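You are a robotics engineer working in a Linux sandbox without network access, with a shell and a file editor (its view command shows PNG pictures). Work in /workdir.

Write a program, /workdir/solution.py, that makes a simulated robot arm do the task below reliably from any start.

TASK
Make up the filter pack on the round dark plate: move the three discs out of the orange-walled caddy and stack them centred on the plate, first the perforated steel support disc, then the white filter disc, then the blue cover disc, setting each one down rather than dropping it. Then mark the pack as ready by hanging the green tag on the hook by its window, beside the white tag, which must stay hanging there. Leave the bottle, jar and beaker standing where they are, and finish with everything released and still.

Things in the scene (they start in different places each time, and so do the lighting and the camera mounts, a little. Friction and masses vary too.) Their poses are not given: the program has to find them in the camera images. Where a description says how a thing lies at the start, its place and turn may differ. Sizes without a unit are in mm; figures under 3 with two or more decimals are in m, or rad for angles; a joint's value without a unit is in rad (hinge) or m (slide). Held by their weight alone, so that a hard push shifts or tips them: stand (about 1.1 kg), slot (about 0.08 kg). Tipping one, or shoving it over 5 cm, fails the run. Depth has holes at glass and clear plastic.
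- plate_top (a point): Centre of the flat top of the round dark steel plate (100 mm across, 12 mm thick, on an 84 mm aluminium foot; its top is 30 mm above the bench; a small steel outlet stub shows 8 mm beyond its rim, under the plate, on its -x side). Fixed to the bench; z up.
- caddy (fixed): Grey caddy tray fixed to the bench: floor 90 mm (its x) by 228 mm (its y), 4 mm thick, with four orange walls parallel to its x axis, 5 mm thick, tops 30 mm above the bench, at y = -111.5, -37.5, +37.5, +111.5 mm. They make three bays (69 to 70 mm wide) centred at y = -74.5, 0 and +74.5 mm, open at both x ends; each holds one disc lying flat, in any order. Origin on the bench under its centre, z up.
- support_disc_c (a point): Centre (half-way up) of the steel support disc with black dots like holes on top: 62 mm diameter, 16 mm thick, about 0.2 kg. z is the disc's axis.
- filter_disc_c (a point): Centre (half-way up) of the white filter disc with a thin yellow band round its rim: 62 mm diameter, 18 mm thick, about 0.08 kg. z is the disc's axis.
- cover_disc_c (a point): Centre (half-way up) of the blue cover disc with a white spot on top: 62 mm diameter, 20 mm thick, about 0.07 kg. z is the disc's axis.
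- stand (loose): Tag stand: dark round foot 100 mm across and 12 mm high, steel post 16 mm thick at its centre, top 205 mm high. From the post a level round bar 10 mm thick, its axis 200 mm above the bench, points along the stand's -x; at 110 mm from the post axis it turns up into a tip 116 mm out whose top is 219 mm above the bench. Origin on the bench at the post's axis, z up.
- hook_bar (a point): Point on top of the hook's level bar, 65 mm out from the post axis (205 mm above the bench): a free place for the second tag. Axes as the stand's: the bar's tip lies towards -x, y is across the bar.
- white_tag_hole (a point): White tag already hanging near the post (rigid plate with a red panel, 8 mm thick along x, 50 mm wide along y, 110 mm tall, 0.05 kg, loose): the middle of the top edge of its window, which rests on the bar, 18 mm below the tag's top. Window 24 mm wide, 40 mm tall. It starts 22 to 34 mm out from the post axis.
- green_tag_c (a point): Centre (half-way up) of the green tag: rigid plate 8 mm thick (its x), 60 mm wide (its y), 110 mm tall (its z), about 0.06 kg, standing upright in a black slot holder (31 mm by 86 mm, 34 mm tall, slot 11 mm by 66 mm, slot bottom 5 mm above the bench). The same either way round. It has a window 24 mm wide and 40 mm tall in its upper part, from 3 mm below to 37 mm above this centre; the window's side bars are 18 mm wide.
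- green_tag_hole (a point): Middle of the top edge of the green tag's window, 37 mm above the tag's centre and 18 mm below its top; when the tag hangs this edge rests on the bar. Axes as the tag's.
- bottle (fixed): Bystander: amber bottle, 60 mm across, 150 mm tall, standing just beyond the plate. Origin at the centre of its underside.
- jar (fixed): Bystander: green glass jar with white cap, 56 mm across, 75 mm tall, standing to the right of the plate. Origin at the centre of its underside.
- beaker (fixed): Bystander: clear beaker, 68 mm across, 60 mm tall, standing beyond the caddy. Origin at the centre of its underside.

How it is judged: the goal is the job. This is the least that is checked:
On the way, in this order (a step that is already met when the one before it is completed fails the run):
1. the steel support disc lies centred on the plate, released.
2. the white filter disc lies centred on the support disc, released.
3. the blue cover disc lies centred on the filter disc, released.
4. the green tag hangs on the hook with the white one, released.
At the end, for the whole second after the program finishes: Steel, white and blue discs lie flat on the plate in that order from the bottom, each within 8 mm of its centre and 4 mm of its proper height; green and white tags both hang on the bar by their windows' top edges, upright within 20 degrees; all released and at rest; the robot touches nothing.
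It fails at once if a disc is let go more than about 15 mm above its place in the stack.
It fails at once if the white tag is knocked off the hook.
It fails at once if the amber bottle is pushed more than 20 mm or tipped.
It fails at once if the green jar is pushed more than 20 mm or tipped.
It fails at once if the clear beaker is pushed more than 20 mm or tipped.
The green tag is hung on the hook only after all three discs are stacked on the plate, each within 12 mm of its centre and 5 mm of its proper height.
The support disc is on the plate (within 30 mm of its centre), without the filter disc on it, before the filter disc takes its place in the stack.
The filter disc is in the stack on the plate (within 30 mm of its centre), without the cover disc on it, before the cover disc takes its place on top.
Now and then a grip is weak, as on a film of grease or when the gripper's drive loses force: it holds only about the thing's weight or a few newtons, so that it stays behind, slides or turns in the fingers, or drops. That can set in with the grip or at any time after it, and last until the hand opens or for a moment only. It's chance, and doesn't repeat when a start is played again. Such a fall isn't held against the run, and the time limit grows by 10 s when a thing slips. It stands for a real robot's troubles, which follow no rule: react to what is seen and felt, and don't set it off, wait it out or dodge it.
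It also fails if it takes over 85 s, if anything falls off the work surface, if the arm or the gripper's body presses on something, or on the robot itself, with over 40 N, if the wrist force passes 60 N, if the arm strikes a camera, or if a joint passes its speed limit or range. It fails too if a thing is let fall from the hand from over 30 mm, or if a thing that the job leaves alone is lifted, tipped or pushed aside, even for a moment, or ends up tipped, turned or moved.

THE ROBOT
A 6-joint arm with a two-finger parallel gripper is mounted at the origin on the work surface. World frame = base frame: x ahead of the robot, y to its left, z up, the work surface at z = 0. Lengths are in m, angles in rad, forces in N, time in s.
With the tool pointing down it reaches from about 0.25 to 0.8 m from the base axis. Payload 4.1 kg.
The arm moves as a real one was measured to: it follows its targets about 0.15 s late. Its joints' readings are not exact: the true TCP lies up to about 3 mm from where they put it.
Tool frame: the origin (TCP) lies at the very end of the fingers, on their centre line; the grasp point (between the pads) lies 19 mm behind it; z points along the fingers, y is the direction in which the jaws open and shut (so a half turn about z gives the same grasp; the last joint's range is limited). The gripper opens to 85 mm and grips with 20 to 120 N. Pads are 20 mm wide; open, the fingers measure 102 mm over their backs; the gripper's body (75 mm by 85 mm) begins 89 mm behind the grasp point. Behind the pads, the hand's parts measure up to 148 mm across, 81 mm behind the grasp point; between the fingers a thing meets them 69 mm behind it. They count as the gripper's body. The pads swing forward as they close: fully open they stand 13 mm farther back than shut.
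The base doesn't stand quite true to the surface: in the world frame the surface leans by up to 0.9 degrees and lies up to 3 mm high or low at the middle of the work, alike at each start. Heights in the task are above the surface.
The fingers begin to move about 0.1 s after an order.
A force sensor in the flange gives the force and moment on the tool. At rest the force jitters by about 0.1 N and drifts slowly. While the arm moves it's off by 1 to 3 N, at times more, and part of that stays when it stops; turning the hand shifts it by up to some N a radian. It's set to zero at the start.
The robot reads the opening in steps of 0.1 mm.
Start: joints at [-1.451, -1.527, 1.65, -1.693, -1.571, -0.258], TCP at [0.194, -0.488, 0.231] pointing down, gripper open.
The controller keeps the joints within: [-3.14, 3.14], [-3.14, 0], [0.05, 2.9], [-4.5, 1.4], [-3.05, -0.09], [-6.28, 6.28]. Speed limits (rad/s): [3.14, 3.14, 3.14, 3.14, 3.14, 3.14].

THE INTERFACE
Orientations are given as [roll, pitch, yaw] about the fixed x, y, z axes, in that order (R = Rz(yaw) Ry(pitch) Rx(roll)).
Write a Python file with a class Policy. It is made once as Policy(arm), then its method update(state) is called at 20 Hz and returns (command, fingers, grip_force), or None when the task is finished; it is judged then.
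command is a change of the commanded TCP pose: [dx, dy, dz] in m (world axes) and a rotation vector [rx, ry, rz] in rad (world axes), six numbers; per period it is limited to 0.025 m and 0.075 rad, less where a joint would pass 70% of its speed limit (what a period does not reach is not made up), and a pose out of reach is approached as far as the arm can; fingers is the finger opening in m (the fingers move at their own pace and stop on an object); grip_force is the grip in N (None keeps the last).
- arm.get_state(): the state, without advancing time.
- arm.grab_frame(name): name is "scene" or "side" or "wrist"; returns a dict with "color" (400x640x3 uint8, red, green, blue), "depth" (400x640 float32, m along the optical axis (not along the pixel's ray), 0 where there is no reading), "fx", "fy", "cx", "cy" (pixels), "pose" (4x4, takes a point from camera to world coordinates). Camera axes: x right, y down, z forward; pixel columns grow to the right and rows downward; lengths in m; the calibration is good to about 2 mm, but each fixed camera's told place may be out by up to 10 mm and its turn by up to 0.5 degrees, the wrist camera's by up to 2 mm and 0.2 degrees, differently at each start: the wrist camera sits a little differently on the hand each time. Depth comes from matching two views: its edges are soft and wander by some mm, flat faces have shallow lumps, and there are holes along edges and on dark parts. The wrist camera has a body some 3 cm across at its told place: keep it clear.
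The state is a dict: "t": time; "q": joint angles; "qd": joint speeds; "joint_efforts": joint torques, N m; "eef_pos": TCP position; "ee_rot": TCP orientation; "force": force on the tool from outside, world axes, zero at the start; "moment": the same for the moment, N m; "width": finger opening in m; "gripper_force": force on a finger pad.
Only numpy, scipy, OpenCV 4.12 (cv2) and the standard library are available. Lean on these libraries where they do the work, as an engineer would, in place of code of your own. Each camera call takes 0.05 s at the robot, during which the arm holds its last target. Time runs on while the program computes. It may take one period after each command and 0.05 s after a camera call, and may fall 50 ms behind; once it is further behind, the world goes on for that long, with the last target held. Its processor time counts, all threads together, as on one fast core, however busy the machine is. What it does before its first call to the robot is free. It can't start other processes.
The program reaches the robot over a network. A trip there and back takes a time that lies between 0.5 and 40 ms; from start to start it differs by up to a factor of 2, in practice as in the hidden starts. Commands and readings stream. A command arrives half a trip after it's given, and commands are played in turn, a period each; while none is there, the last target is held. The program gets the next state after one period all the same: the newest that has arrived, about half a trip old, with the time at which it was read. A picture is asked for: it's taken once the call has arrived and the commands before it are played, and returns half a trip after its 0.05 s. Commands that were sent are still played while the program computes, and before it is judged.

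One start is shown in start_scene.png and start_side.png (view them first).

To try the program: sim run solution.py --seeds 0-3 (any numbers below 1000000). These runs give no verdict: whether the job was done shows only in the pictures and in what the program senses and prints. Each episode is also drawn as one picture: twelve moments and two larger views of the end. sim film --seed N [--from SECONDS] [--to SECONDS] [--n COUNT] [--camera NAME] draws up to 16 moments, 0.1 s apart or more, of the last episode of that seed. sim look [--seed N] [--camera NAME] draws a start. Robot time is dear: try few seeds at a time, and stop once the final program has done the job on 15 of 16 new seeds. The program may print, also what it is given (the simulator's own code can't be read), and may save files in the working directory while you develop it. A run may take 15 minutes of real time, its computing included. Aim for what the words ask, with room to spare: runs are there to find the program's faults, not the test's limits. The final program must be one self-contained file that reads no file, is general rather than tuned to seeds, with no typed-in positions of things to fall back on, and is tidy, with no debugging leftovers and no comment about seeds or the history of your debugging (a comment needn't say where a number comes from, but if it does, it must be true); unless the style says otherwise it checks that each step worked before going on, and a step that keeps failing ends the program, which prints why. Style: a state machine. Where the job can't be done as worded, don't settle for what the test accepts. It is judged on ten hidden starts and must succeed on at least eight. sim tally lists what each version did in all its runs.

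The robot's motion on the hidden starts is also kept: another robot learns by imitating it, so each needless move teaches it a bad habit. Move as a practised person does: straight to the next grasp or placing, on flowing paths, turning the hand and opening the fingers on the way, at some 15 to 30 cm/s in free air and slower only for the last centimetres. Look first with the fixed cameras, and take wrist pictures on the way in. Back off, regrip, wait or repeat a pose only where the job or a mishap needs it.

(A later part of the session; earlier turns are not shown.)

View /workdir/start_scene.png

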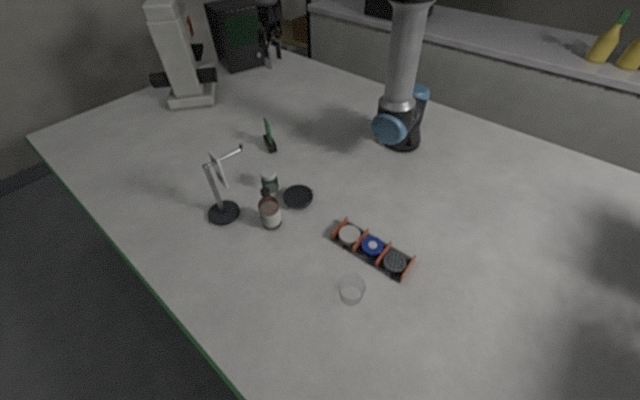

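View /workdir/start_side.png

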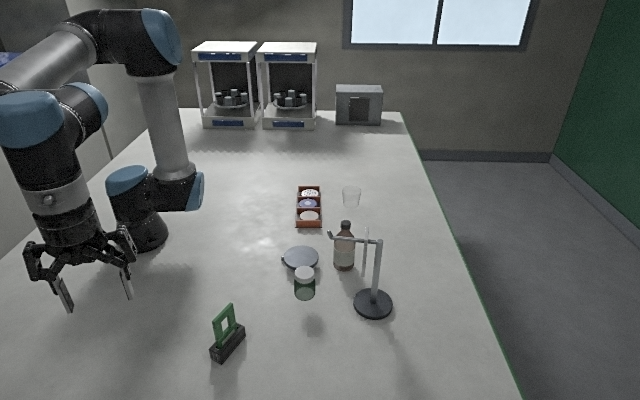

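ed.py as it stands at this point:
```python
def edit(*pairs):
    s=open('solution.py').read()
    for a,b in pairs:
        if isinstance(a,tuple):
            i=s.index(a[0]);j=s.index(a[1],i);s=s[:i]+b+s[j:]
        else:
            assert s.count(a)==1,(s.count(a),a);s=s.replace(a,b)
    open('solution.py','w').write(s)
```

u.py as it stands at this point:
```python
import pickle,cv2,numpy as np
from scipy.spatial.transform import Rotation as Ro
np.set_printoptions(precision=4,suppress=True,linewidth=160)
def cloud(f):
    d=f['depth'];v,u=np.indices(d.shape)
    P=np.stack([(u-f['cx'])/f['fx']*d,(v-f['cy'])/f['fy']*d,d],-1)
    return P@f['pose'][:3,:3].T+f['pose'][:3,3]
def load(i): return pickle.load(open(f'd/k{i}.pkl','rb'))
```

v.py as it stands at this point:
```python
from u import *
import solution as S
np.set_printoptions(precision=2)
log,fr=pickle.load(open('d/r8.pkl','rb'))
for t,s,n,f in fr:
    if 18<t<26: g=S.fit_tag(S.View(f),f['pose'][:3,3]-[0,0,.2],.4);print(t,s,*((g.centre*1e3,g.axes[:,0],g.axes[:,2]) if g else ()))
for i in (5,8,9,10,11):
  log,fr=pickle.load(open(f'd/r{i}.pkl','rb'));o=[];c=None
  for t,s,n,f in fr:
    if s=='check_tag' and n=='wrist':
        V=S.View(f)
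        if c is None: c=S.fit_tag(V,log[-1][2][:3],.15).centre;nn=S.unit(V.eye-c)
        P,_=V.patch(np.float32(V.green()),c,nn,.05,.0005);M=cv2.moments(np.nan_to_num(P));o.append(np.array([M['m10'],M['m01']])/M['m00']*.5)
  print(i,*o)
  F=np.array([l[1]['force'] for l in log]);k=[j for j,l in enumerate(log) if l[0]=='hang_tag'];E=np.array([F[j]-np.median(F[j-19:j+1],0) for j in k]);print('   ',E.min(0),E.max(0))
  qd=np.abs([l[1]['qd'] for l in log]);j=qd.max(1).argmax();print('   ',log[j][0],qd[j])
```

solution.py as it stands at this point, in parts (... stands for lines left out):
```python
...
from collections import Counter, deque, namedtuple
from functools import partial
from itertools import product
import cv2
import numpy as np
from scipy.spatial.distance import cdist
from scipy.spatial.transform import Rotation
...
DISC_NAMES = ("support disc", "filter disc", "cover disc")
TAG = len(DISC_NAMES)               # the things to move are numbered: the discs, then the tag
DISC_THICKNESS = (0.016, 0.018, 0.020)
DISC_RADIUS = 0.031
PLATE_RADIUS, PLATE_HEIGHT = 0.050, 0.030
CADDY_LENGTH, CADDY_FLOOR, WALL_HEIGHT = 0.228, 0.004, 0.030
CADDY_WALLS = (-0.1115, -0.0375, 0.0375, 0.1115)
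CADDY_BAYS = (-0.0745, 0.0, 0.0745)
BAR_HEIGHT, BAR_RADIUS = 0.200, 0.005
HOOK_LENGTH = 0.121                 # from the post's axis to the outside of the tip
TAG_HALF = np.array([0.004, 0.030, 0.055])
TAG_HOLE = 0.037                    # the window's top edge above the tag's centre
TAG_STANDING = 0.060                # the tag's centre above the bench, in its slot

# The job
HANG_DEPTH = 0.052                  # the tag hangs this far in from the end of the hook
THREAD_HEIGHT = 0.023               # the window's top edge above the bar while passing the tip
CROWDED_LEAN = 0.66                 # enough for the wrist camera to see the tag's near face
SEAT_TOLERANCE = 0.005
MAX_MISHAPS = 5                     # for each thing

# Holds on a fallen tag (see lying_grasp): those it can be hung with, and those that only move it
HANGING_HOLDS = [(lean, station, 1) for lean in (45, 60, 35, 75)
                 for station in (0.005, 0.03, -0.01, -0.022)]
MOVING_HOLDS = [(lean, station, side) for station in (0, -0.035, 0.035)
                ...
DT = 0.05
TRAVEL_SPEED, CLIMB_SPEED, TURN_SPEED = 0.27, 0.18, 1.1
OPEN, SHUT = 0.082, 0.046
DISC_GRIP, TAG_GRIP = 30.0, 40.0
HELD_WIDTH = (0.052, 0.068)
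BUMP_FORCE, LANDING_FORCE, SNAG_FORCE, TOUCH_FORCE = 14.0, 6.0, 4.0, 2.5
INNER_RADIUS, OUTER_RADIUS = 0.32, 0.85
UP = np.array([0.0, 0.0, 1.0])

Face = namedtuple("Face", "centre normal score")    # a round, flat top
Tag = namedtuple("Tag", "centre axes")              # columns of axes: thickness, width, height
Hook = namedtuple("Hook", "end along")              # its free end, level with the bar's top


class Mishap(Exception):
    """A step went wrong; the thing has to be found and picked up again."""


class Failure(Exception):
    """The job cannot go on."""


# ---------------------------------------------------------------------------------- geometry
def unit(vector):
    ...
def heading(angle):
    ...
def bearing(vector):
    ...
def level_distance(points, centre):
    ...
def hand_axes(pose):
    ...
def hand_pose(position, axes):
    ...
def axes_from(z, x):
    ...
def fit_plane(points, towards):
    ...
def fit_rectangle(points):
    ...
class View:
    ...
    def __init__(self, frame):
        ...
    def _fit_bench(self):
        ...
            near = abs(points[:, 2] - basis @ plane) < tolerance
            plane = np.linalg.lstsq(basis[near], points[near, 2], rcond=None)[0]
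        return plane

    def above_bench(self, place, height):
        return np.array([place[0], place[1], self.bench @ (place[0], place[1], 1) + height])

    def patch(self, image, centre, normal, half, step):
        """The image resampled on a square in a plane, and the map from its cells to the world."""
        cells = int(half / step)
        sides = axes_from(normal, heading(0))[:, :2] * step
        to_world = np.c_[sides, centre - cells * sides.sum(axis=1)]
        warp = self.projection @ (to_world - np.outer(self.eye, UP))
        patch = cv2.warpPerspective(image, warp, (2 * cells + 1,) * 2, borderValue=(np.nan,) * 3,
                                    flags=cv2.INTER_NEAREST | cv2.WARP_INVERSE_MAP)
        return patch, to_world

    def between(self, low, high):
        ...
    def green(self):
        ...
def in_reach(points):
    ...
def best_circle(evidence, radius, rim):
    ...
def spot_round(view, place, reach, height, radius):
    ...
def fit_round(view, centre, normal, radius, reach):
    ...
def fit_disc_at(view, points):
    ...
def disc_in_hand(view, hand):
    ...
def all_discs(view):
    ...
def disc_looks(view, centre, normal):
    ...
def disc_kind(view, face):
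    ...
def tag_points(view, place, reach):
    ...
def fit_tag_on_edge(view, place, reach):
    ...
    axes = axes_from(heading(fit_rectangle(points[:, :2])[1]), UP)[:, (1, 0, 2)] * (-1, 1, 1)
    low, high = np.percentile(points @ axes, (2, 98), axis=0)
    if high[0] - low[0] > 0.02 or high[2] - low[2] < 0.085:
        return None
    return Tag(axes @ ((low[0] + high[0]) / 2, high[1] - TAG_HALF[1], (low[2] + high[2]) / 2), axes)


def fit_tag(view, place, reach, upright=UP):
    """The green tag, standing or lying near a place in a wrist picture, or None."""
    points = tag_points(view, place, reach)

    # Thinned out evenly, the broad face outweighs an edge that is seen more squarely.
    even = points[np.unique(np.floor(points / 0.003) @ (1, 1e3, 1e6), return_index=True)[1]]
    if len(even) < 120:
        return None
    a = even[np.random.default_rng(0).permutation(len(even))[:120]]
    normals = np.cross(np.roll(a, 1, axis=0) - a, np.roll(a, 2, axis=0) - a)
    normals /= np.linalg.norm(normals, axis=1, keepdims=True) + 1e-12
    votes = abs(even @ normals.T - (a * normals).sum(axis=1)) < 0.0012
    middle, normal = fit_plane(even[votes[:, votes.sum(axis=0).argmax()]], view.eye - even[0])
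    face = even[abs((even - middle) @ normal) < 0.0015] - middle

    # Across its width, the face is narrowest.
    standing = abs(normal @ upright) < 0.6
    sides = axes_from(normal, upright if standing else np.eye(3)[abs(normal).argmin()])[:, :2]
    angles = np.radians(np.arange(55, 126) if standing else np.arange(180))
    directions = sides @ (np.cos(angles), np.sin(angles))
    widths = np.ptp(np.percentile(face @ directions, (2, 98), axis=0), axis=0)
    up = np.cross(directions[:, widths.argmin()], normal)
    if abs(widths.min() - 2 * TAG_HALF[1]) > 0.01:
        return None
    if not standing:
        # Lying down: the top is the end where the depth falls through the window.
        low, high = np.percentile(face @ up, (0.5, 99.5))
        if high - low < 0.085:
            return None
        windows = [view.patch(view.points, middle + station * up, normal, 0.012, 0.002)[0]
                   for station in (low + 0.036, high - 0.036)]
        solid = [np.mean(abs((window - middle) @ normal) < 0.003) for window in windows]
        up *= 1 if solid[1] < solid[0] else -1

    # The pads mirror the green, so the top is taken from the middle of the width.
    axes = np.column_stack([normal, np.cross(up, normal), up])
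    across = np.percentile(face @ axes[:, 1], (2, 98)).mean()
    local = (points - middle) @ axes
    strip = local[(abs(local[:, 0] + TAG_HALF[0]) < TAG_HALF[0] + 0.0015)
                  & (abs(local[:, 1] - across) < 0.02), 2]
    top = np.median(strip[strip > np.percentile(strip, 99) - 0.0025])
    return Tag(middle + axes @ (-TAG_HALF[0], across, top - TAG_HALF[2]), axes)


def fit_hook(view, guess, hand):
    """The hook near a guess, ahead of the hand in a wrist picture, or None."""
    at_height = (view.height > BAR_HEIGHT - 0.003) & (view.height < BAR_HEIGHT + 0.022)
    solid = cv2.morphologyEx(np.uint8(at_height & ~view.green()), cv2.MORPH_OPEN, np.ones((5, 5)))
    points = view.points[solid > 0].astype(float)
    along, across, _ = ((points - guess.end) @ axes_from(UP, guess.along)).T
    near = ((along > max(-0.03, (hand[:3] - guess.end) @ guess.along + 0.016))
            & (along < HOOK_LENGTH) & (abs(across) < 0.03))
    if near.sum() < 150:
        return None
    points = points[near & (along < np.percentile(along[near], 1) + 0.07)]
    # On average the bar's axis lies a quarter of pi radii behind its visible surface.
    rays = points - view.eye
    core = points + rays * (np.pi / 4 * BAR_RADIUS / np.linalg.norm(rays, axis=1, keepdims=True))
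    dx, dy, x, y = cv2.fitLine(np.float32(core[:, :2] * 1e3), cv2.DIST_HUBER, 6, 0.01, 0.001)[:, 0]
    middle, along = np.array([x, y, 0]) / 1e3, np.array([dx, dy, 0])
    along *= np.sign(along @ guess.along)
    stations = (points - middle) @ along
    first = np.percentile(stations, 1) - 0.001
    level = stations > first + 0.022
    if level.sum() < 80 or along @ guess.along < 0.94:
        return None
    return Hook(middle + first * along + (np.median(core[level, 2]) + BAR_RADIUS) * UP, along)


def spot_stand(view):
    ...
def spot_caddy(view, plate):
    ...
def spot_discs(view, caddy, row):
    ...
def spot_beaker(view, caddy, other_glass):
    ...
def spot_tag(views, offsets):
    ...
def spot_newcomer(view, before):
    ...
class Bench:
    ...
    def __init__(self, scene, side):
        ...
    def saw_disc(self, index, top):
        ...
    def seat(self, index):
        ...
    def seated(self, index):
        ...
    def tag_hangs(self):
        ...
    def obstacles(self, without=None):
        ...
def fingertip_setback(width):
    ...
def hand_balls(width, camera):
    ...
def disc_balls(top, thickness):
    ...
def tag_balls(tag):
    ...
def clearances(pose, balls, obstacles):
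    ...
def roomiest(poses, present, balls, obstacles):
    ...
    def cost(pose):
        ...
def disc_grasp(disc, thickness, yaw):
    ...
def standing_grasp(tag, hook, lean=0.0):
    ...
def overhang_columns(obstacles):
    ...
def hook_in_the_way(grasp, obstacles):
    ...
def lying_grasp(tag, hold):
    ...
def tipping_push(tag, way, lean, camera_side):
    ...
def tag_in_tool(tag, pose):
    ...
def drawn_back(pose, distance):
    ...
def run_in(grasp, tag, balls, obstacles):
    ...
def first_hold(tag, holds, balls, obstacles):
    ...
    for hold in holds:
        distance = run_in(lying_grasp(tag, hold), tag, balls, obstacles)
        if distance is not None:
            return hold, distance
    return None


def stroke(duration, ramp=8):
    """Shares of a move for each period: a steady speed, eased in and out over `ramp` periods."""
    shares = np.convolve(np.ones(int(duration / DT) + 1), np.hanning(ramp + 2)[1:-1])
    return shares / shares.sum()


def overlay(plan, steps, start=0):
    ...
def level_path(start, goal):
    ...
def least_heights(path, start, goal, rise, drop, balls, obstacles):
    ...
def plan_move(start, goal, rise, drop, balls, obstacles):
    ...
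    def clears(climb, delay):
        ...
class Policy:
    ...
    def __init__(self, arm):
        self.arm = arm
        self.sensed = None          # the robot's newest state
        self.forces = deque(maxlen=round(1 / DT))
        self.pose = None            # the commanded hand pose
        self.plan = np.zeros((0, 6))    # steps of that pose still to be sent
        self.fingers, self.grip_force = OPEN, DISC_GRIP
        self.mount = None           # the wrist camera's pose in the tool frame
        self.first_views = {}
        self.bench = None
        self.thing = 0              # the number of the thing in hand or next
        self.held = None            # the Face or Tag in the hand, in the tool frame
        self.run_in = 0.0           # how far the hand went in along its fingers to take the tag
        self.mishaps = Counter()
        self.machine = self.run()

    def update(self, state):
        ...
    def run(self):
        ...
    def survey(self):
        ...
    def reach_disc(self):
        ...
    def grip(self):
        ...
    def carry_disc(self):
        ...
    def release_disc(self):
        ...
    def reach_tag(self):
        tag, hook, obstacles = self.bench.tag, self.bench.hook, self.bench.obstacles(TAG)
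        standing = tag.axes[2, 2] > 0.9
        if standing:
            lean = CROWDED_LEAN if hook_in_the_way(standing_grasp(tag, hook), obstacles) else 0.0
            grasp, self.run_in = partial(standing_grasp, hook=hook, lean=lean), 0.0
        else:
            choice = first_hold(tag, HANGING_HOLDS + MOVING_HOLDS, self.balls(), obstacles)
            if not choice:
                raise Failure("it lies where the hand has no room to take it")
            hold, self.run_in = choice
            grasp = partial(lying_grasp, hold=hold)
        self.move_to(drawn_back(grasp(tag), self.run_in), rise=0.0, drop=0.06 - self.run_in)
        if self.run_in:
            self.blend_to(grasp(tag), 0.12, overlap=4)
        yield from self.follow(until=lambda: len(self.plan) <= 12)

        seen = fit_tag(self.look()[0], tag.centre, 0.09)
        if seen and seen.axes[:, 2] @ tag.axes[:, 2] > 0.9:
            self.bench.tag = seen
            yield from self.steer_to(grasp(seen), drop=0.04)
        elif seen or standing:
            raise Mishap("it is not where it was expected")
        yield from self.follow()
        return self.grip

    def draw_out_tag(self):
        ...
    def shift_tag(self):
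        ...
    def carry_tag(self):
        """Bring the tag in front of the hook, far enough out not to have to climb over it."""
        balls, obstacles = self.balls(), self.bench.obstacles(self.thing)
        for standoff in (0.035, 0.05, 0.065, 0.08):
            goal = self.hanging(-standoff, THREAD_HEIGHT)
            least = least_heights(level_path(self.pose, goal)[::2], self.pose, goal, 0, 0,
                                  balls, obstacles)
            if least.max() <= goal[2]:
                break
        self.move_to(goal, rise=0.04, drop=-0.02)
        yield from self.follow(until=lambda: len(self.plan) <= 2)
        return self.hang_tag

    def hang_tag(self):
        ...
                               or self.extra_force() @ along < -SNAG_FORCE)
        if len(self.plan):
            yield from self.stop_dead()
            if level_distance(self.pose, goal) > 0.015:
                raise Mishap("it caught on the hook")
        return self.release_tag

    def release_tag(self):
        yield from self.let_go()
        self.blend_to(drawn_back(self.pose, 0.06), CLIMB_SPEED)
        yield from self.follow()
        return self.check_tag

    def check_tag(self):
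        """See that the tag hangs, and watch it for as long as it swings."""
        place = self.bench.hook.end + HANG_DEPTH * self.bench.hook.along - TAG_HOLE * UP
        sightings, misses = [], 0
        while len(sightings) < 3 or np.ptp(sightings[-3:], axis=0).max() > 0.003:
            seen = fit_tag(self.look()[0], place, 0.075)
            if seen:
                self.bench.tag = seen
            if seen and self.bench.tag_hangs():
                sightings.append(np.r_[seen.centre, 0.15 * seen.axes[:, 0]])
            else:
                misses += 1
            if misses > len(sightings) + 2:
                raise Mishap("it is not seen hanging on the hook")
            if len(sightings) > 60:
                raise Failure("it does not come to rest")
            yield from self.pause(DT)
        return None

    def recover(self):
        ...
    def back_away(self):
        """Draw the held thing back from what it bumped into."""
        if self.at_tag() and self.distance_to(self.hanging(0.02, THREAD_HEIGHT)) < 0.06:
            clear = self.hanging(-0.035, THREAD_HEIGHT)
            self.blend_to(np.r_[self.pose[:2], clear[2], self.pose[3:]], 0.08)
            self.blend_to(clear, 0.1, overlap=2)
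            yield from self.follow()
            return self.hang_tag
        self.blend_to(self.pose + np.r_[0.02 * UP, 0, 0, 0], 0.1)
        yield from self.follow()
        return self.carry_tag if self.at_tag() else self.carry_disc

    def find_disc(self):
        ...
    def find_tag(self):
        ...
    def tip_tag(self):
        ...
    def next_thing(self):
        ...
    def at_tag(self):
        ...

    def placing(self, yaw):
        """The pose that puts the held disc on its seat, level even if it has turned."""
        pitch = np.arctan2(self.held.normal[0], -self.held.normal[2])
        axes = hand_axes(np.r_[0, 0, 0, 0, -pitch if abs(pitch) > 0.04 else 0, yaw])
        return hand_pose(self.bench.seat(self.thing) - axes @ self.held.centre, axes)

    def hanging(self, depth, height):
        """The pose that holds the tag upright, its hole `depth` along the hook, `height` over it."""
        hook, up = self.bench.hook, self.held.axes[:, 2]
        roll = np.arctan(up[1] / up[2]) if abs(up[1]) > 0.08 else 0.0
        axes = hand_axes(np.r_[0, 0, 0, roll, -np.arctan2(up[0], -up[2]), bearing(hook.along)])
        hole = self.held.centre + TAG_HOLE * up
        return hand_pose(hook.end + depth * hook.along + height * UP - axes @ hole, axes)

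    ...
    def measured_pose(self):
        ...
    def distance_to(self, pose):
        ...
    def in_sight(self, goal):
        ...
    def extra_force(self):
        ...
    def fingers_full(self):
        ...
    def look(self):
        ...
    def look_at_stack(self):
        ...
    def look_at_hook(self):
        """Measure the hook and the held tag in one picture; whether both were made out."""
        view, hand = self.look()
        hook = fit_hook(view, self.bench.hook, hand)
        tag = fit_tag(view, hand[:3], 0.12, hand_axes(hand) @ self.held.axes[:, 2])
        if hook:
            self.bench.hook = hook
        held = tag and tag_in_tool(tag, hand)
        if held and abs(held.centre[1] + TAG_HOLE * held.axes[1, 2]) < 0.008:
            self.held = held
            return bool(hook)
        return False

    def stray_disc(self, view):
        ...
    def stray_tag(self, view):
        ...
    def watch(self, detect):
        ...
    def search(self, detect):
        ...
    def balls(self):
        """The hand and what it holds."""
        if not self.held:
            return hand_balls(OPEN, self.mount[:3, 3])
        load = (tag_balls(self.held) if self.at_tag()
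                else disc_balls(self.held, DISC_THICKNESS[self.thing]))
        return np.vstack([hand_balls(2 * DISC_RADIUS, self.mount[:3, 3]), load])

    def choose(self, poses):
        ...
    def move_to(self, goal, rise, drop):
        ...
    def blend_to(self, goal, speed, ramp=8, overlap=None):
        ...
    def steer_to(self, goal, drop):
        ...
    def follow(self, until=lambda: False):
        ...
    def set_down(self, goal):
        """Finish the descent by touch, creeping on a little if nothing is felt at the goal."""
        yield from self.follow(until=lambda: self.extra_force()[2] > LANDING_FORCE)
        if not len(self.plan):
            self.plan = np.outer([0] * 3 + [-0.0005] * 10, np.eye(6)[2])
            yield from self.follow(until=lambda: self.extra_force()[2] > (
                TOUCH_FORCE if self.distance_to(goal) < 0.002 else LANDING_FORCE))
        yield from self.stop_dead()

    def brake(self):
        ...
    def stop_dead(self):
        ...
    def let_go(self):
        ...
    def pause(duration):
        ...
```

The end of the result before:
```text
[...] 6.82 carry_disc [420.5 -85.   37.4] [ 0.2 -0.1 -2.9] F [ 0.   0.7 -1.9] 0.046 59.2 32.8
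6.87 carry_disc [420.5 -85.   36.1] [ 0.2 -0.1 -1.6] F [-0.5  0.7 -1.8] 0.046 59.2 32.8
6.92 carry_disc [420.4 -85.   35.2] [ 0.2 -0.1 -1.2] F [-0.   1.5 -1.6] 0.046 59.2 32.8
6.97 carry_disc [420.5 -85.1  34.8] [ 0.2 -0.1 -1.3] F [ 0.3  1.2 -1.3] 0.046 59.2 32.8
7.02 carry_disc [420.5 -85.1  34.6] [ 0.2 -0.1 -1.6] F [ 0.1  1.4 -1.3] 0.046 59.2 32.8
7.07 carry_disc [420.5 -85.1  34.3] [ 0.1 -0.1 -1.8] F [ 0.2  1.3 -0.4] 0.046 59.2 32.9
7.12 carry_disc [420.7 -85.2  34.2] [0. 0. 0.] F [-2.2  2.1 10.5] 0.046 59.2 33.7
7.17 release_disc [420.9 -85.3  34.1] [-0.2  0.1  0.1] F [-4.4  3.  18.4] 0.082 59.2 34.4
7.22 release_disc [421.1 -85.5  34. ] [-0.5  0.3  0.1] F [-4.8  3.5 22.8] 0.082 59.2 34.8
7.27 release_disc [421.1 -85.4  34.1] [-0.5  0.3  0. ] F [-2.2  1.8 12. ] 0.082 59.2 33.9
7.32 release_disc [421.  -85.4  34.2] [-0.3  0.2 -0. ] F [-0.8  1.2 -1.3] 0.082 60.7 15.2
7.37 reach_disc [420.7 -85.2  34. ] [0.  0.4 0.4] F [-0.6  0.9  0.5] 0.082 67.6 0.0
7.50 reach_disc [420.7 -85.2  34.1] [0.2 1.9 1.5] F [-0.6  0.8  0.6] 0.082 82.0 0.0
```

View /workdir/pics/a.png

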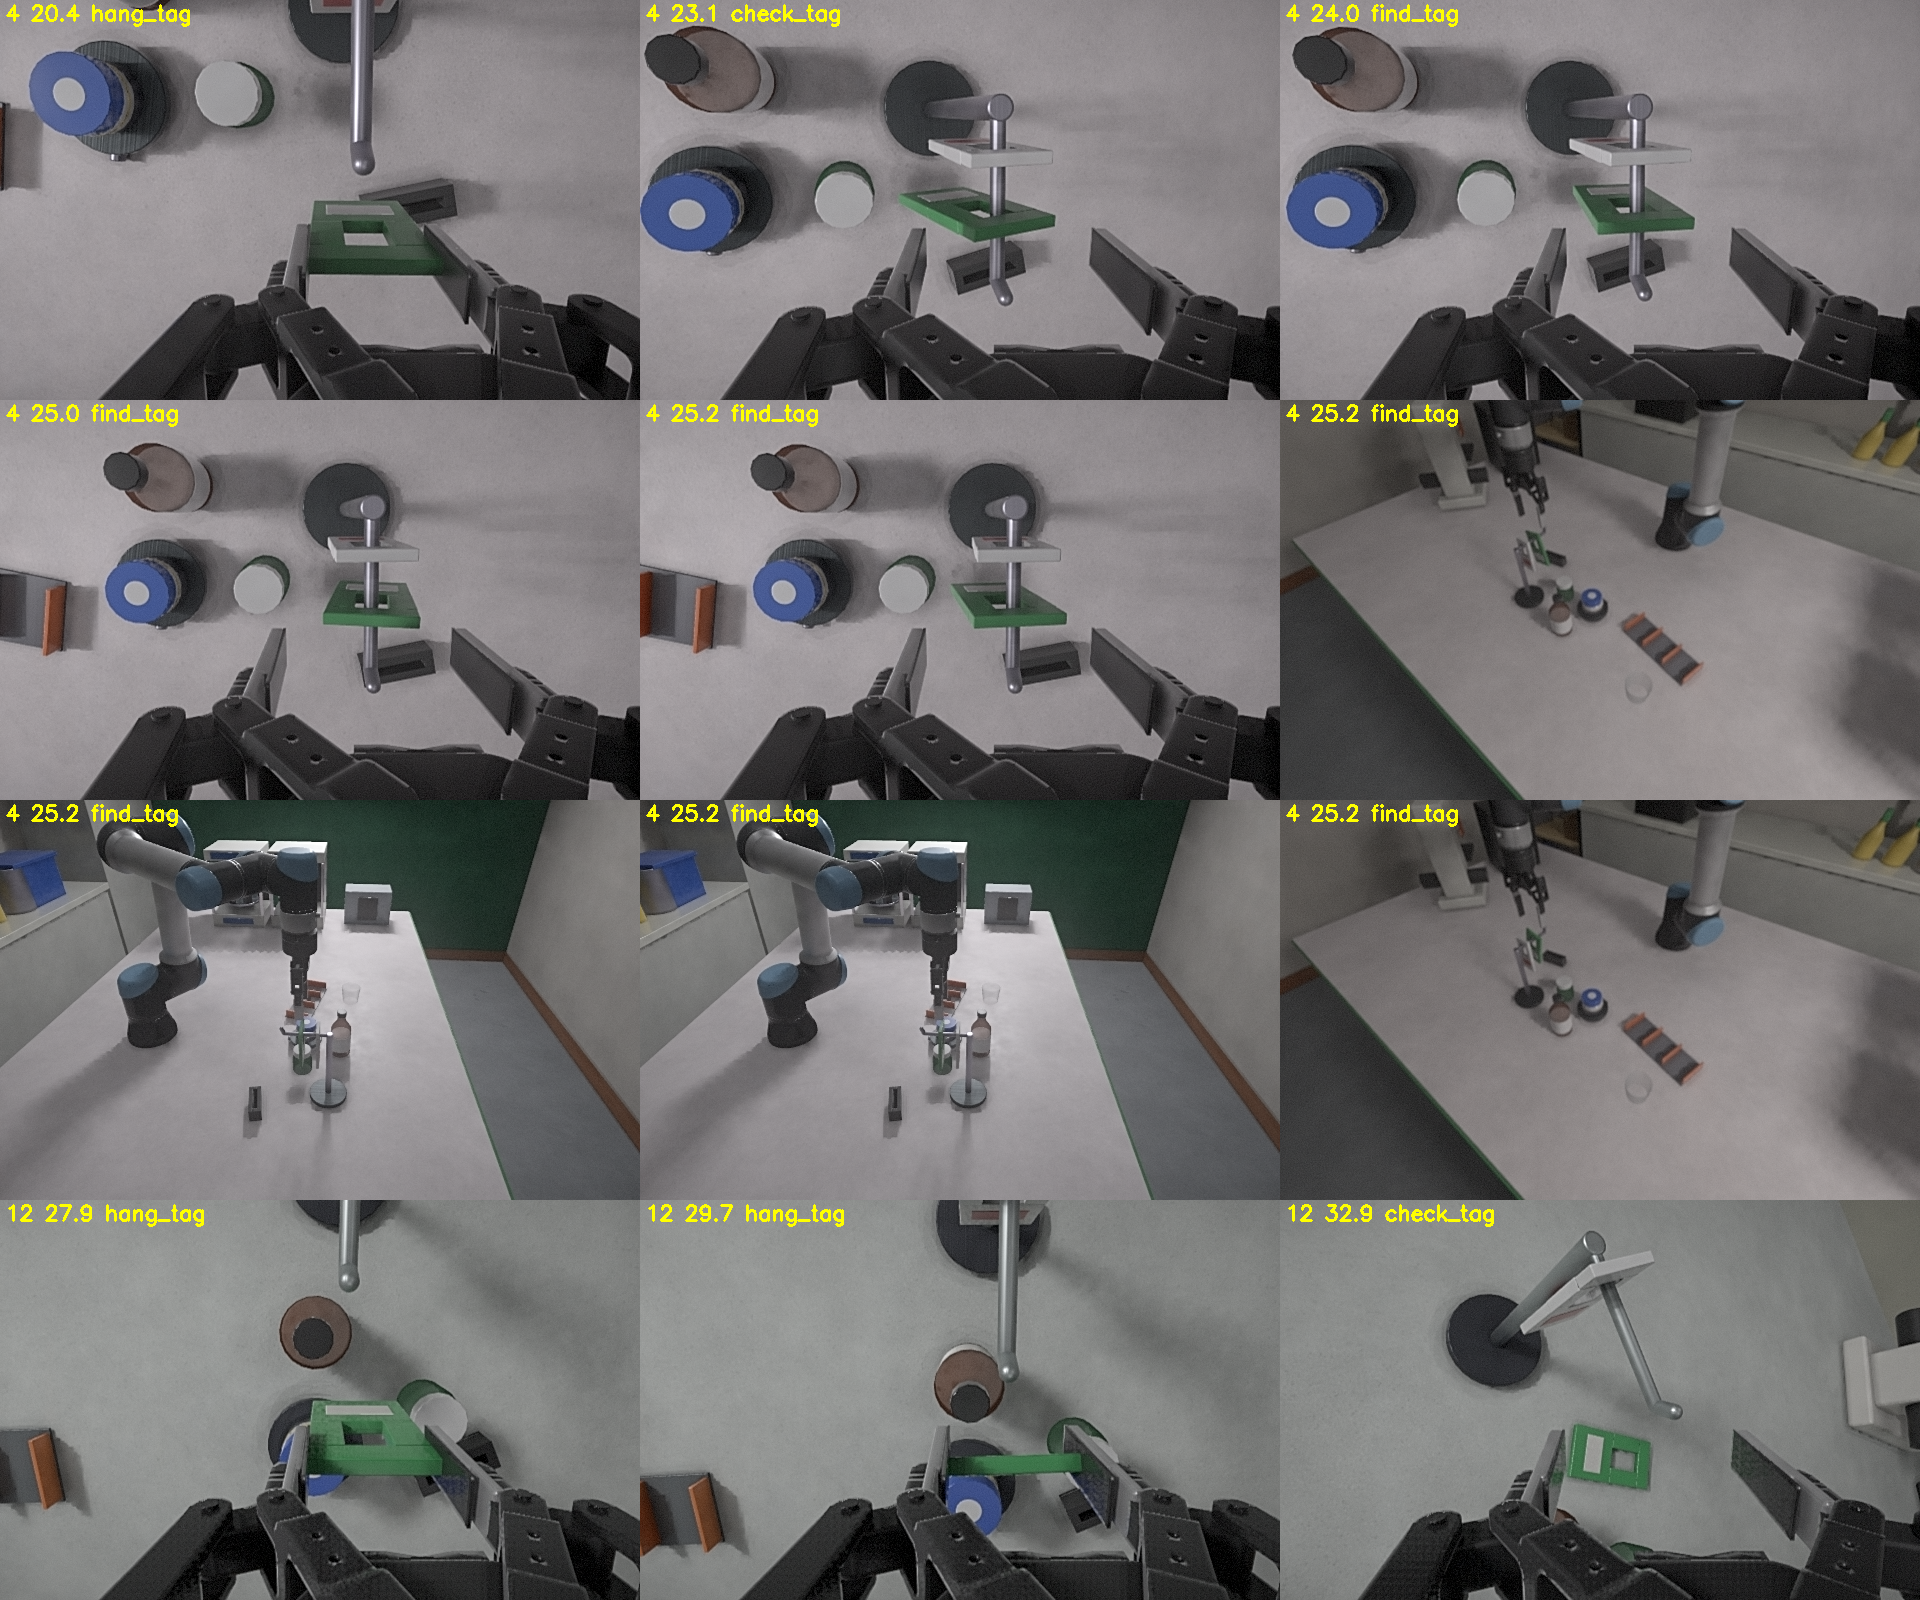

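```bash
cd /workdir; grep -c "def match_tag_face" solution.py; python3 - <<'E'
from ed import edit
edit(
("def fit_tag(view",'''def match_tag_face(evidence, step, angles):
    """Score, cell and angle of the tag's outline, window included, that best fits the evidence."""
    cells = int(0.072 / step)
    rows, columns = np.float32(np.mgrid[-cells:cells + 1, -cells:cells + 1] * step)

    def box(x, y, half_x, half_y):
        return np.clip(0.5 + np.minimum(half_x - abs(x), half_y - abs(y)) / 0.004, 0, 1)

    def match(angle):
        cos, sin = np.float32(heading(angle)[:2])
        up, across = cos * columns + sin * rows, cos * rows - sin * columns
        solid = box(across, up, *TAG_HALF[1:]) - box(across, up - TAG_WINDOW, *WINDOW_HALF)
        template = 2 * solid - box(across, up, *(TAG_HALF[1:] + 0.006))
        scores = cv2.matchTemplate(evidence, np.float32(template), cv2.TM_CCORR) / solid.sum()
        peak = cv2.moments(np.maximum(scores - scores.max() + 0.03, 0))
        return scores.max(), np.array([peak["m10"], peak["m01"]]) / peak["m00"] + cells, angle

    return max(map(match, angles), key=lambda result: result[0])


def fit_tag(view'''),
(("    face = even[abs((even - middle)","def fit_hook"),'''    if normal @ unit(view.eye - middle) < 0.08:
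        return None

    # Points in the face's plane speak for the face, points behind it against, hidden ones neither.
    standing, step = abs(normal @ upright) < 0.6, 0.002
    towards = upright if standing else np.eye(3)[abs(normal).argmin()]
    patch, to_world = view.patch(view.points, middle, normal, 0.108, step, towards)
    rise = (patch - middle) @ normal
    evidence = np.float32(abs(rise) < 0.002) - (rise < -0.002)
    angles = np.arange(-32, 33, 8) if standing else np.arange(0, 360, 8)
    angle = match_tag_face(evidence, step, np.radians(angles))[2]
    score, cell, angle = match_tag_face(evidence, step, angle + np.radians(np.arange(-4, 5)))
    up = to_world[:, :2] @ heading(angle)[:2] / step
    centre, axes = to_world @ np.r_[cell, 1], np.column_stack([normal, np.cross(up, normal), up])

    # From above, the top edge gives the height far better than the foreshortened outline does.
    local = (points - centre) @ axes + (TAG_HALF[0], 0, -TAG_HALF[2])
    strip = local[np.all(abs(local) < (0.0055, 0.02, 0.02), axis=1), 2]
    if score < 0.5 or len(strip) < 20:
        return None
    shift = 0.0
    if up @ unit(view.eye - centre) > 0.6:
        shift = np.median(strip[strip > np.percentile(strip, 95) - 0.0025])
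    return Tag(centre - TAG_HALF[0] * normal + shift * up, axes)


'''),
("def patch(self, image, centre, normal, half, step):","def patch(self, image, centre, normal, half, step, towards=(1, 0, 0)):"),
("sides = axes_from(normal, heading(0))[:, :2] * step","sides = axes_from(normal, towards)[:, :2] * step"),
("TAG_STANDING =","TAG_WINDOW, WINDOW_HALF = 0.017, (0.012, 0.020)     # the window's centre, likewise, and size\nTAG_STANDING ="),
(("HANG_DEPTH = ","CROWDED_LEAN"),"HANG_DEPTHS = (0.052, 0.064, 0.036)     # places for the tag, in from the hook's end; best first\n"),
("\n\nclass Mishap",'''Station = namedtuple("Station", "depth height pitch roll")  # see tag_at


class Mishap'''),
("def stroke(",'''def tag_at(hook, station):
    """The tag with its window's centre `depth` along the hook and `height` over the bar's top.

    Roll swings its lower end to the side, and pitch swings it back from the post.
    """
    frame = axes_from(UP, hook.along)
    axes = frame @ Rotation.from_euler("xy", (station.roll, station.pitch)).as_matrix()
    return Tag(hook.end + frame @ (station.depth, 0, station.height) - TAG_WINDOW * axes[:, 2], axes)


def threading_route(depth, pitch, roll):
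    """The stations that take the window over the hook's tip and down onto the bar."""
    rest = Station(depth, 0.001 - WINDOW_HALF[1], 0, 0)
    tip, inwards = np.array([0.008, 0.003]), np.array([np.cos(pitch), -np.sin(pitch)])
    route = [Station(*(tip - 0.04 * inwards), pitch, roll)]
    height = -0.004 if pitch else tip[1]
    if pitch:
        route += [Station(*(tip - 0.001 * inwards), pitch, roll), Station(0.016, height, pitch, roll),
                  Station(0.026, height, pitch, roll)]
    if roll:
        route += [Station(depth, height, 0, roll), Station(depth, height, 0, roll / 2)]
    return route + [Station(depth, height, 0, 0), rest]


def threading_room(route, hook, bottle):
    """The tag's least distances from the hook and from the bottle along a route."""
    tip = [(0.005 + 0.006 * s, 0, 0.009 - 0.014 * s) for s in np.linspace(0, 1, 5)]
    bar = [(depth, 0, -BAR_RADIUS) for depth in np.arange(0.014, 0.085, 0.003)]
    core = hook.end + np.array(tip + bar) @ axes_from(UP, hook.along).T
    ring = np.array([heading(angle) for angle in np.arange(12) * np.pi / 6])
    glass = bottle + np.vstack([radius * ring - below * UP for below, radius in BOTTLE_OUTLINE])

    def distances(tag, points):
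        local = (points - tag.centre) @ tag.axes
        outside = np.maximum(abs(local) - TAG_HALF, 0)
        in_window = (WINDOW_HALF - abs(local[:, 1:] - (0, TAG_WINDOW))).min(axis=1).clip(0)
        return np.hypot(np.linalg.norm(outside, axis=1), in_window).min()

    tags = [tag_at(hook, Station(*station)) for a, b in zip(route, route[1:-1])
            for station in np.linspace(a, b, 3 + int(abs(b.depth - a.depth) / 0.008))]
    return (min(distances(tag, core) for tag in tags) - BAR_RADIUS,
            min(distances(tag, glass) for tag in tags + [tag_at(hook, route[-1])]))


def plan_threading(hook, bottle):
    """The straightest route onto the hook that keeps the tag's lower end away from the bottle."""
    away = -np.sign(np.cross(hook.along, bottle - hook.end)[2])
    attitudes = ((0, 0), (0, 15), (30, 30), (40, 45), (40, 60))
    options = []
    for depth, (pitch, roll) in product(HANG_DEPTHS, np.radians(attitudes)):
        route = threading_route(depth, pitch, away * roll)
        from_hook, from_bottle = threading_room(route, hook, bottle)
        options.append((min(from_hook / 0.003, from_bottle / 0.012), route))
        if options[-1][0] >= 1:
            break
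    room, route = max(options, key=lambda option: option[0])
    if room < 0.2:
        raise Failure("the bottle leaves no way onto the hook")
    return route


def stroke('''),
("TAG_HALF = ","BOTTLE_OUTLINE = ((0, 0.006), (0, 0.014), (0.02, 0.014), (0.035, 0.023))    # below top, radius\nTAG_HALF = "),
("            lean = CROWDED_LEAN if hook_in_the_way(standing_grasp(tag, hook), obstacles) else 0.0\n",
 "            crowded = (hook_in_the_way(standing_grasp(tag, hook), obstacles)\n                       or plan_threading(hook, self.bench.bottle)[0].pitch)\n            lean = CROWDED_LEAN if crowded else 0.0\n"),
(("        for standoff in (0.035","    def release_tag"),'''        self.route = plan_threading(self.bench.hook, self.bench.bottle)
        entry = self.route[0]
        for standoff in (0.0, 0.015, 0.03, 0.045, 0.0):
            goal = self.hanging(entry._replace(depth=entry.depth - standoff))
            least = least_heights(level_path(self.pose, goal)[::2], self.pose, goal, 0, 0,
                                  balls, obstacles)
            if least.max() <= goal[2]:
                break
        self.move_to(goal, rise=0.04, drop=-0.02)
        yield from self.follow(until=lambda: len(self.plan) <= 2)
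        return self.hang_tag

    def hang_tag(self):
        for _ in range(4):
            if self.look_at_hook():
                if threading_room(self.route, self.bench.hook, self.bench.bottle)[1] > 0.006:
                    break
                before, self.route = self.route, plan_threading(self.bench.hook, self.bench.bottle)
                if self.route[0] == before[0]:
                    break
            self.blend_to(self.hanging(self.route[0]), 0.1)
            yield from self.follow()
        else:
            raise Failure("the hook and the tag cannot both be made out")

        # Line up, pass the window over the tip, and sink onto the bar as the pass ends.
        entry, *passing, rest = map(self.hanging, self.route)
        along, straight = self.bench.hook.along, len(passing) == 1
        ahead = (self.pose + self.plan.sum(axis=0) - entry)[:3] @ along
        entry[:3] += straight * min(ahead, 0.006) * along
        self.blend_to(entry, 0.1, ramp=5)
        for pose in passing:
            self.blend_to(pose, 0.13 if straight else 0.06, overlap=5)
        self.blend_to(rest, 0.06, overlap=8 if straight else 4)
        self.plan = np.vstack([self.plan, np.zeros((2, 6))])
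        yield from self.follow(until=lambda: self.extra_force()[2] > LANDING_FORCE
                               or self.extra_force() @ along < -SNAG_FORCE)
        if len(self.plan):
            yield from self.stop_dead()
            if self.distance_to(rest) > 0.012:
                raise Mishap("it caught on something on its way onto the hook")
        return self.release_tag

'''),
("place = self.bench.hook.end + HANG_DEPTH * self.bench.hook.along - TAG_HOLE * UP","place = tag_at(self.bench.hook, self.route[-1]).centre"),
("len(sightings) > 60","len(sightings) > 150"),
('''        if self.at_tag() and self.distance_to(self.hanging(0.02, THREAD_HEIGHT)) < 0.06:
            clear = self.hanging(-0.035, THREAD_HEIGHT)
            self.blend_to(np.r_[self.pose[:2], clear[2], self.pose[3:]], 0.08)
            self.blend_to(clear, 0.1, overlap=2)
            yield from self.follow()
''','''        if self.route and self.distance_to(self.bench.hook.end) < 0.08:
            poses = [self.hanging(station) for station in self.route]
            nearest = np.argmin([np.linalg.norm(pose - self.pose) for pose in poses])
            for pose in reversed(poses[:max(nearest, 1)]):
                self.blend_to(pose, 0.08, overlap=3)
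            yield from self.follow()
'''),
(("    def hanging(self","    # Sensing"),'''    def hanging(self, station):
        """The pose that brings the held tag to a station on its way onto the hook."""
        up = self.held.axes[:, 2]
        window = self.held.centre + TAG_WINDOW * up
        if abs(up[1]) < 0.05:
            up = unit(up * (1, 0, 1))
        tag = tag_at(self.bench.hook, station)
        axes = tag.axes @ axes_from(up, np.cross(up, (0, 1, 0))).T
        return hand_pose(tag.centre + TAG_WINDOW * tag.axes[:, 2] - axes @ window, axes)

'''),
("        self.mishaps = Counter()","        self.route = None           # the tag's stations on its way onto the hook\n        self.mishaps = Counter()"),
("            self.bench.hook = hook\n","            self.bench.hook = hook\n        cap = spot_round(view, self.bench.bottle, 0.03, 0.150, 0.014)\n        if cap.score > 0.5:\n            self.bench.bottle = cap.centre\n"),
("[0] * 3 + [-0.0005] * 10","[-0.0002] * 20"),
("if not self.held:\n            return hand_balls","if not self.held:\n            return hand_balls"),
)
E
cat > v.py <<'E'
from u import *
import solution as S,time
np.set_printoptions(precision=1)
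m=S.match_tag_face;sc=[0]
def mm(*a): r=m(*a);sc[0]=r[0];return r
S.match_tag_face=mm
T=np.array([[-0.001,-0.9746,-0.224,0.0665],[1,-0.0008,-0.0011,-0.0237],[0.0009,-0.224,0.9746,-0.1898],[0,0,0,1]])
for i in (0,1,2,3,4,5,6,8,9,10,11,12):
  log,fr=pickle.load(open(f'd/r{i}.pkl','rb'));seen={}
  V=S.View(fr[1][3]);W=S.View(fr[2][3]);b=S.Bench(V,W)
  for t,s,n,f in fr:
    if 'tag' in s and n=='wrist':
        seen[s]=seen.get(s,0)+1
        if seen[s]>2 and s!='reach_tag':continue
        H=f['pose']@np.linalg.inv(T);v=S.View(f);sc[0]=0;t0=time.process_time();g=S.fit_tag(v,H[:3,3],.12 if s=='hang_tag' else .3);dt=time.process_time()-t0
        if g and s=='hang_tag': g=S.Tag((g.centre-H[:3,3])@H[:3,:3],H[:3,:3].T@g.axes)
        print(i,round(t,1),s,round(float(sc[0]),2),round(dt,3),*((g.centre*1e3,g.axes[:,2]*100) if g else ()))
        if s=='hang_tag' and seen[s]==1:
            h=S.fit_hook(v,b.hook,H[:3,3]);A=[S.spot_stand(x)[1] for x in(V,W)]
            print('       HOOK',[a is not None and round(float(np.degrees(S.bearing(h.along)-S.bearing(a))),1) for a in A])
h=S.Hook(np.array([0,0,.205]),S.heading(0))
for d in(-.06,-.035,-.01,.01,.03):
  o=[]
  for y in(0,.015,.03,.045,.06):
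    t0=time.process_time()
    try:r=S.plan_threading(h,np.array([d,y,.15]));o.append(f"{r[-1].depth*1e3:.0f} p{np.degrees(r[0].pitch):.0f} r{np.degrees(r[0].roll):.0f} {np.array(S.threading_room(r,h,np.array([d,y,.15])))*1e3} {time.process_time()-t0:.2f}")
    except S.Failure:o.append('none')
  print(d,' | '.join(o))
E
OMP_NUM_THREADS=1 python3 v.py
```

```text
0
0 19.1 reach_tag 1.06 0.017 [ 354.3 -383.4   67.6] [ -0.6   0.4 100. ]
0 21.3 hang_tag 1.15 0.018 [ 0.6 -1.  16.7] [  -0.4    0.  -100. ]
       HOOK [-2.2, 2.3]
0 23.8 check_tag 1.05 0.017 [ 513.2 -354.2  176. ] [-0.7  5.2 99.9]
0 24.0 check_tag 1.02 0.018 [ 513.2 -352.6  175.9] [-0.6  3.4 99.9]
1 25.4 reach_tag 1.1 0.017 [ 494.7 -379.1   67.3] [  0.2   0.  100. ]
1 27.8 hang_tag 1.19 0.018 [ 0.6 -1.8 16.7] [   0.3    0.  -100. ]
       HOOK [-3.3, 6.9]
1 30.5 check_tag 1.05 0.017 [ 485.9 -202.7  173.9] [-1.5  6.8 99.8]
1 30.6 check_tag 1.04 0.016 [ 485.5 -201.4  173.9] [-0.8  5.2 99.9]
2 19.2 reach_tag 1.07 0.017 [ 418.9 -291.8   66.3] [  1.1   0.3 100. ]
2 21.7 hang_tag 1.18 0.018 [ 0.2 -0.5 17. ] [   0.5   -0.  -100. ]
       HOOK [-2.9, 5.6]
2 24.2 check_tag 1.0 0.017 [ 606.1 -122.7  173.6] [ 0.6  5.2 99.9]
2 24.3 check_tag 1.02 0.017 [ 605.9 -123.   173.6] [ 0.7  3.4 99.9]
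2 24.7 find_tag 1.01 0.017 [ 606.1 -122.6  173.7] [ 0.6  3.4 99.9]
3 18.7 reach_tag 1.06 0.017 [ 448.6 -376.5   68. ] [ -0.6   0.  100. ]
3 21.1 hang_tag 1.2 0.017 [ 0.3 -0.9 16.9] [   0.6   -0.  -100. ]
       HOOK [-1.1, 5.0]
3 23.7 check_tag 1.03 0.016 [ 656.5 -179.7  175.3] [-0.8  3.4 99.9]
3 23.8 check_tag 1.04 0.017 [ 656.1 -177.8  175.3] [ -0.2  -0.1 100. ]
4 18.5 reach_tag 1.08 0.016 [ 398.6 -280.9   64.2] [  0.2   0.1 100. ]
4 20.4 hang_tag 1.16 0.017 [ 0.3 -0.8 16.7] [   0.1    0.  -100. ]
       HOOK [-4.0, 4.5]
4 23.1 check_tag 1.0 0.016 [ 513.3 -207.6  174.6] [  1.6 -24.2  97. ]
4 23.2 check_tag 0.93 0.017 [ 513.4 -218.4  172.4] [ -0.6   0.  100. ]
4 24.0 find_tag 0.89 0.017 [ 513.4 -221.4  172.5] [ 0.3  7.  99.8]
4 24.1 find_tag 1.01 0.016 [ 513.5 -208.8  174.3] [  0.8 -22.5  97.4]
5 19.0 reach_tag 1.09 0.017 [ 393.1 -342.3   66.2] [  0.3  -0.  100. ]
5 21.2 hang_tag 0.88 0.017 [ -0.8  17.6 136. ] [  2.1  58.8 -80.8]
       HOOK [-4.0, 5.6]
5 21.8 find_tag 0.57 0.017 [ 415.5 -285.1   11.4] [-0.4  5.2 99.9]
5 21.9 find_tag 0.55 0.016 [ 415.5 -285.9   11.4] [ 0.4  5.2 99.9]
5 28.8 reach_tag 1.36 0.044 [ 451.1 -259.5    8.3] [   0.  -100.     0.4]
5 33.8 hang_tag 1.26 0.02 [ 20.2  -0.1 -14.1] [ 81.9  -0.8 -57.4]
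5 36.5 check_tag 1.2 0.018 [ 497.4 -198.7  172.3] [-1.3  5.1 99.9]
5 36.7 check_tag 1.2 0.019 [ 496.4 -196.7  172.1] [  1.2   0.1 100. ]
6 36.3 reach_tag 1.07 0.017 [ 422.7 -198.9   66.2] [-0.1  3.5 99.9]
6 38.7 find_tag 0.64 0.042
6 41.9 reach_tag 0.99 0.044
6 46.5 hang_tag 1.26 0.019 [ 15.5   0.1 -13.4] [ 71.1  -0.5 -70.3]
       HOOK [-4.7, 2.3]
6 49.4 check_tag 1.09 0.018 [ 530.  -308.3  173.1] [ 0.4  3.6 99.9]
6 49.5 check_tag 1.1 0.017 [ 530.  -307.2  173.1] [  0.3   0.  100. ]
8 19.4 reach_tag 1.08 0.018 [ 451.2 -274.7   64.8] [ -0.5   0.2 100. ]
8 21.4 hang_tag 1.12 0.02 [-13.3  -0.5  12.6] [ 61.6   0.  -78.8]
       HOOK [-6.7, 2.3]
8 23.9 check_tag 1.06 0.018 [ 501.1 -308.9  173.1] [  0.3  -0.1 100. ]
8 24.0 check_tag 1.06 0.019 [ 501.4 -308.8  173.1] [ 1.1  3.3 99.9]
9 22.8 reach_tag 1.06 0.017 [ 362.  -249.4   66.5] [ -0.1  -0.  100. ]
9 25.1 hang_tag 1.18 0.018 [ 0.3  0.6 16.9] [   0.2   -0.  -100. ]
       HOOK [-1.6, 5.5]
9 27.7 check_tag 1.02 0.017 [ 618.7 -185.3  175.1] [-2.2  8.4 99.6]
9 27.8 check_tag 1.07 0.017 [ 618.4 -184.3  175. ] [-1.3  5.1 99.9]
10 19.5 reach_tag 1.08 0.017 [ 506.3 -426.9   66.7] [ -0.2  -0.1 100. ]
10 21.7 hang_tag 1.2 0.018 [-0.2 -2.6 23.4] [   1.    0. -100.]
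       HOOK [-3.2, 1.5]
10 24.3 check_tag 1.05 0.017 [ 584.4 -271.   173.8] [ 0.3  5.2 99.9]
10 24.4 check_tag 1.01 0.018 [ 584.3 -270.8  173.8] [ 0.4  3.5 99.9]
11 17.6 reach_tag 1.07 0.018 [ 313.4 -393.7   65.9] [ 0.5  3.5 99.9]
11 20.5 hang_tag 1.16 0.018 [ 0.3  0.2 16.7] [   0.1   -0.  -100. ]
       HOOK [-2.5, 2.4]
11 23.0 check_tag 1.05 0.017 [ 631.3 -173.6  173.2] [ 0.   3.5 99.9]
11 23.1 check_tag 1.06 0.017 [ 631.2 -172.2  173.2] [ -0.  -0. 100.]
12 22.2 reach_tag 1.06 0.019 [ 360.8 -220.8   67.1] [  0.3   0.1 100. ]
12 24.5 find_tag 0.68 0.018 [ 361.8 -223.3   67.5] [-0.4  3.5 99.9]
12 24.6 find_tag 0.84 0.019 [ 361.8 -222.4   67.5] [ -0.1  -0.  100. ]
12 25.6 reach_tag 1.05 0.019 [ 361.3 -222.7   67.2] [  0.1   0.  100. ]
12 27.9 hang_tag 1.13 0.02 [ 0.1 -0.3 17. ] [   0.4   -0.  -100. ]
       HOOK [-5.2, 2.3]
12 29.7 hang_tag 0.0 0.003
12 32.9 check_tag 1.3 0.046 [ 545.5 -254.2   12. ] [-61.6 -78.8   0.1]
12 33.0 check_tag 1.3 0.045 [ 545.1 -253.7   12.2] [-61.6 -78.8  -0.4]
12 36.7 reach_tag 1.36 0.047 [ 544.6 -258.8   10.8] [-61.6 -78.8  -0.1]
-0.06 52 p0 r-0 [ 7. 10.] 0.03 | 52 p30 r-30 [ 4.6 12.9] 0.01 | 52 p0 r-15 [ 4.9 13.9] 0.01 | 52 p0 r-0 [ 7.  14.3] 0.00 | 52 p0 r-0 [ 7.  24.7] 0.00
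-0.035 none | 52 p40 r-45 [ 2.5 19.7] 0.04 | 52 p30 r-30 [ 4.6 19.3] 0.01 | 52 p0 r-15 [ 4.9 15. ] 0.01 | 52 p0 r-0 [ 7. 16.] 0.00
-0.01 none | 52 p40 r-45 [ 2.5 13.3] 0.04 | 52 p30 r-30 [ 4.6 12.4] 0.01 | 52 p0 r-15 [ 4.9 15. ] 0.01 | 52 p0 r-0 [ 7. 16.] 0.00
0.01 none | 52 p40 r-45 [ 2.5 10.5] 0.04 | 64 p30 r-30 [ 4.6 11.7] 0.04 | 52 p0 r-15 [ 4.9 15. ] 0.01 | 52 p0 r-0 [ 7. 16.] 0.00
0.03 none | 64 p40 r-45 [2.5 7. ] 0.04 | 64 p30 r-30 [4.6 7. ] 0.04 | 64 p0 r-15 [ 4.9 10.7] 0.04 | 64 p0 r-0 [ 7. 16.] 0.02
```

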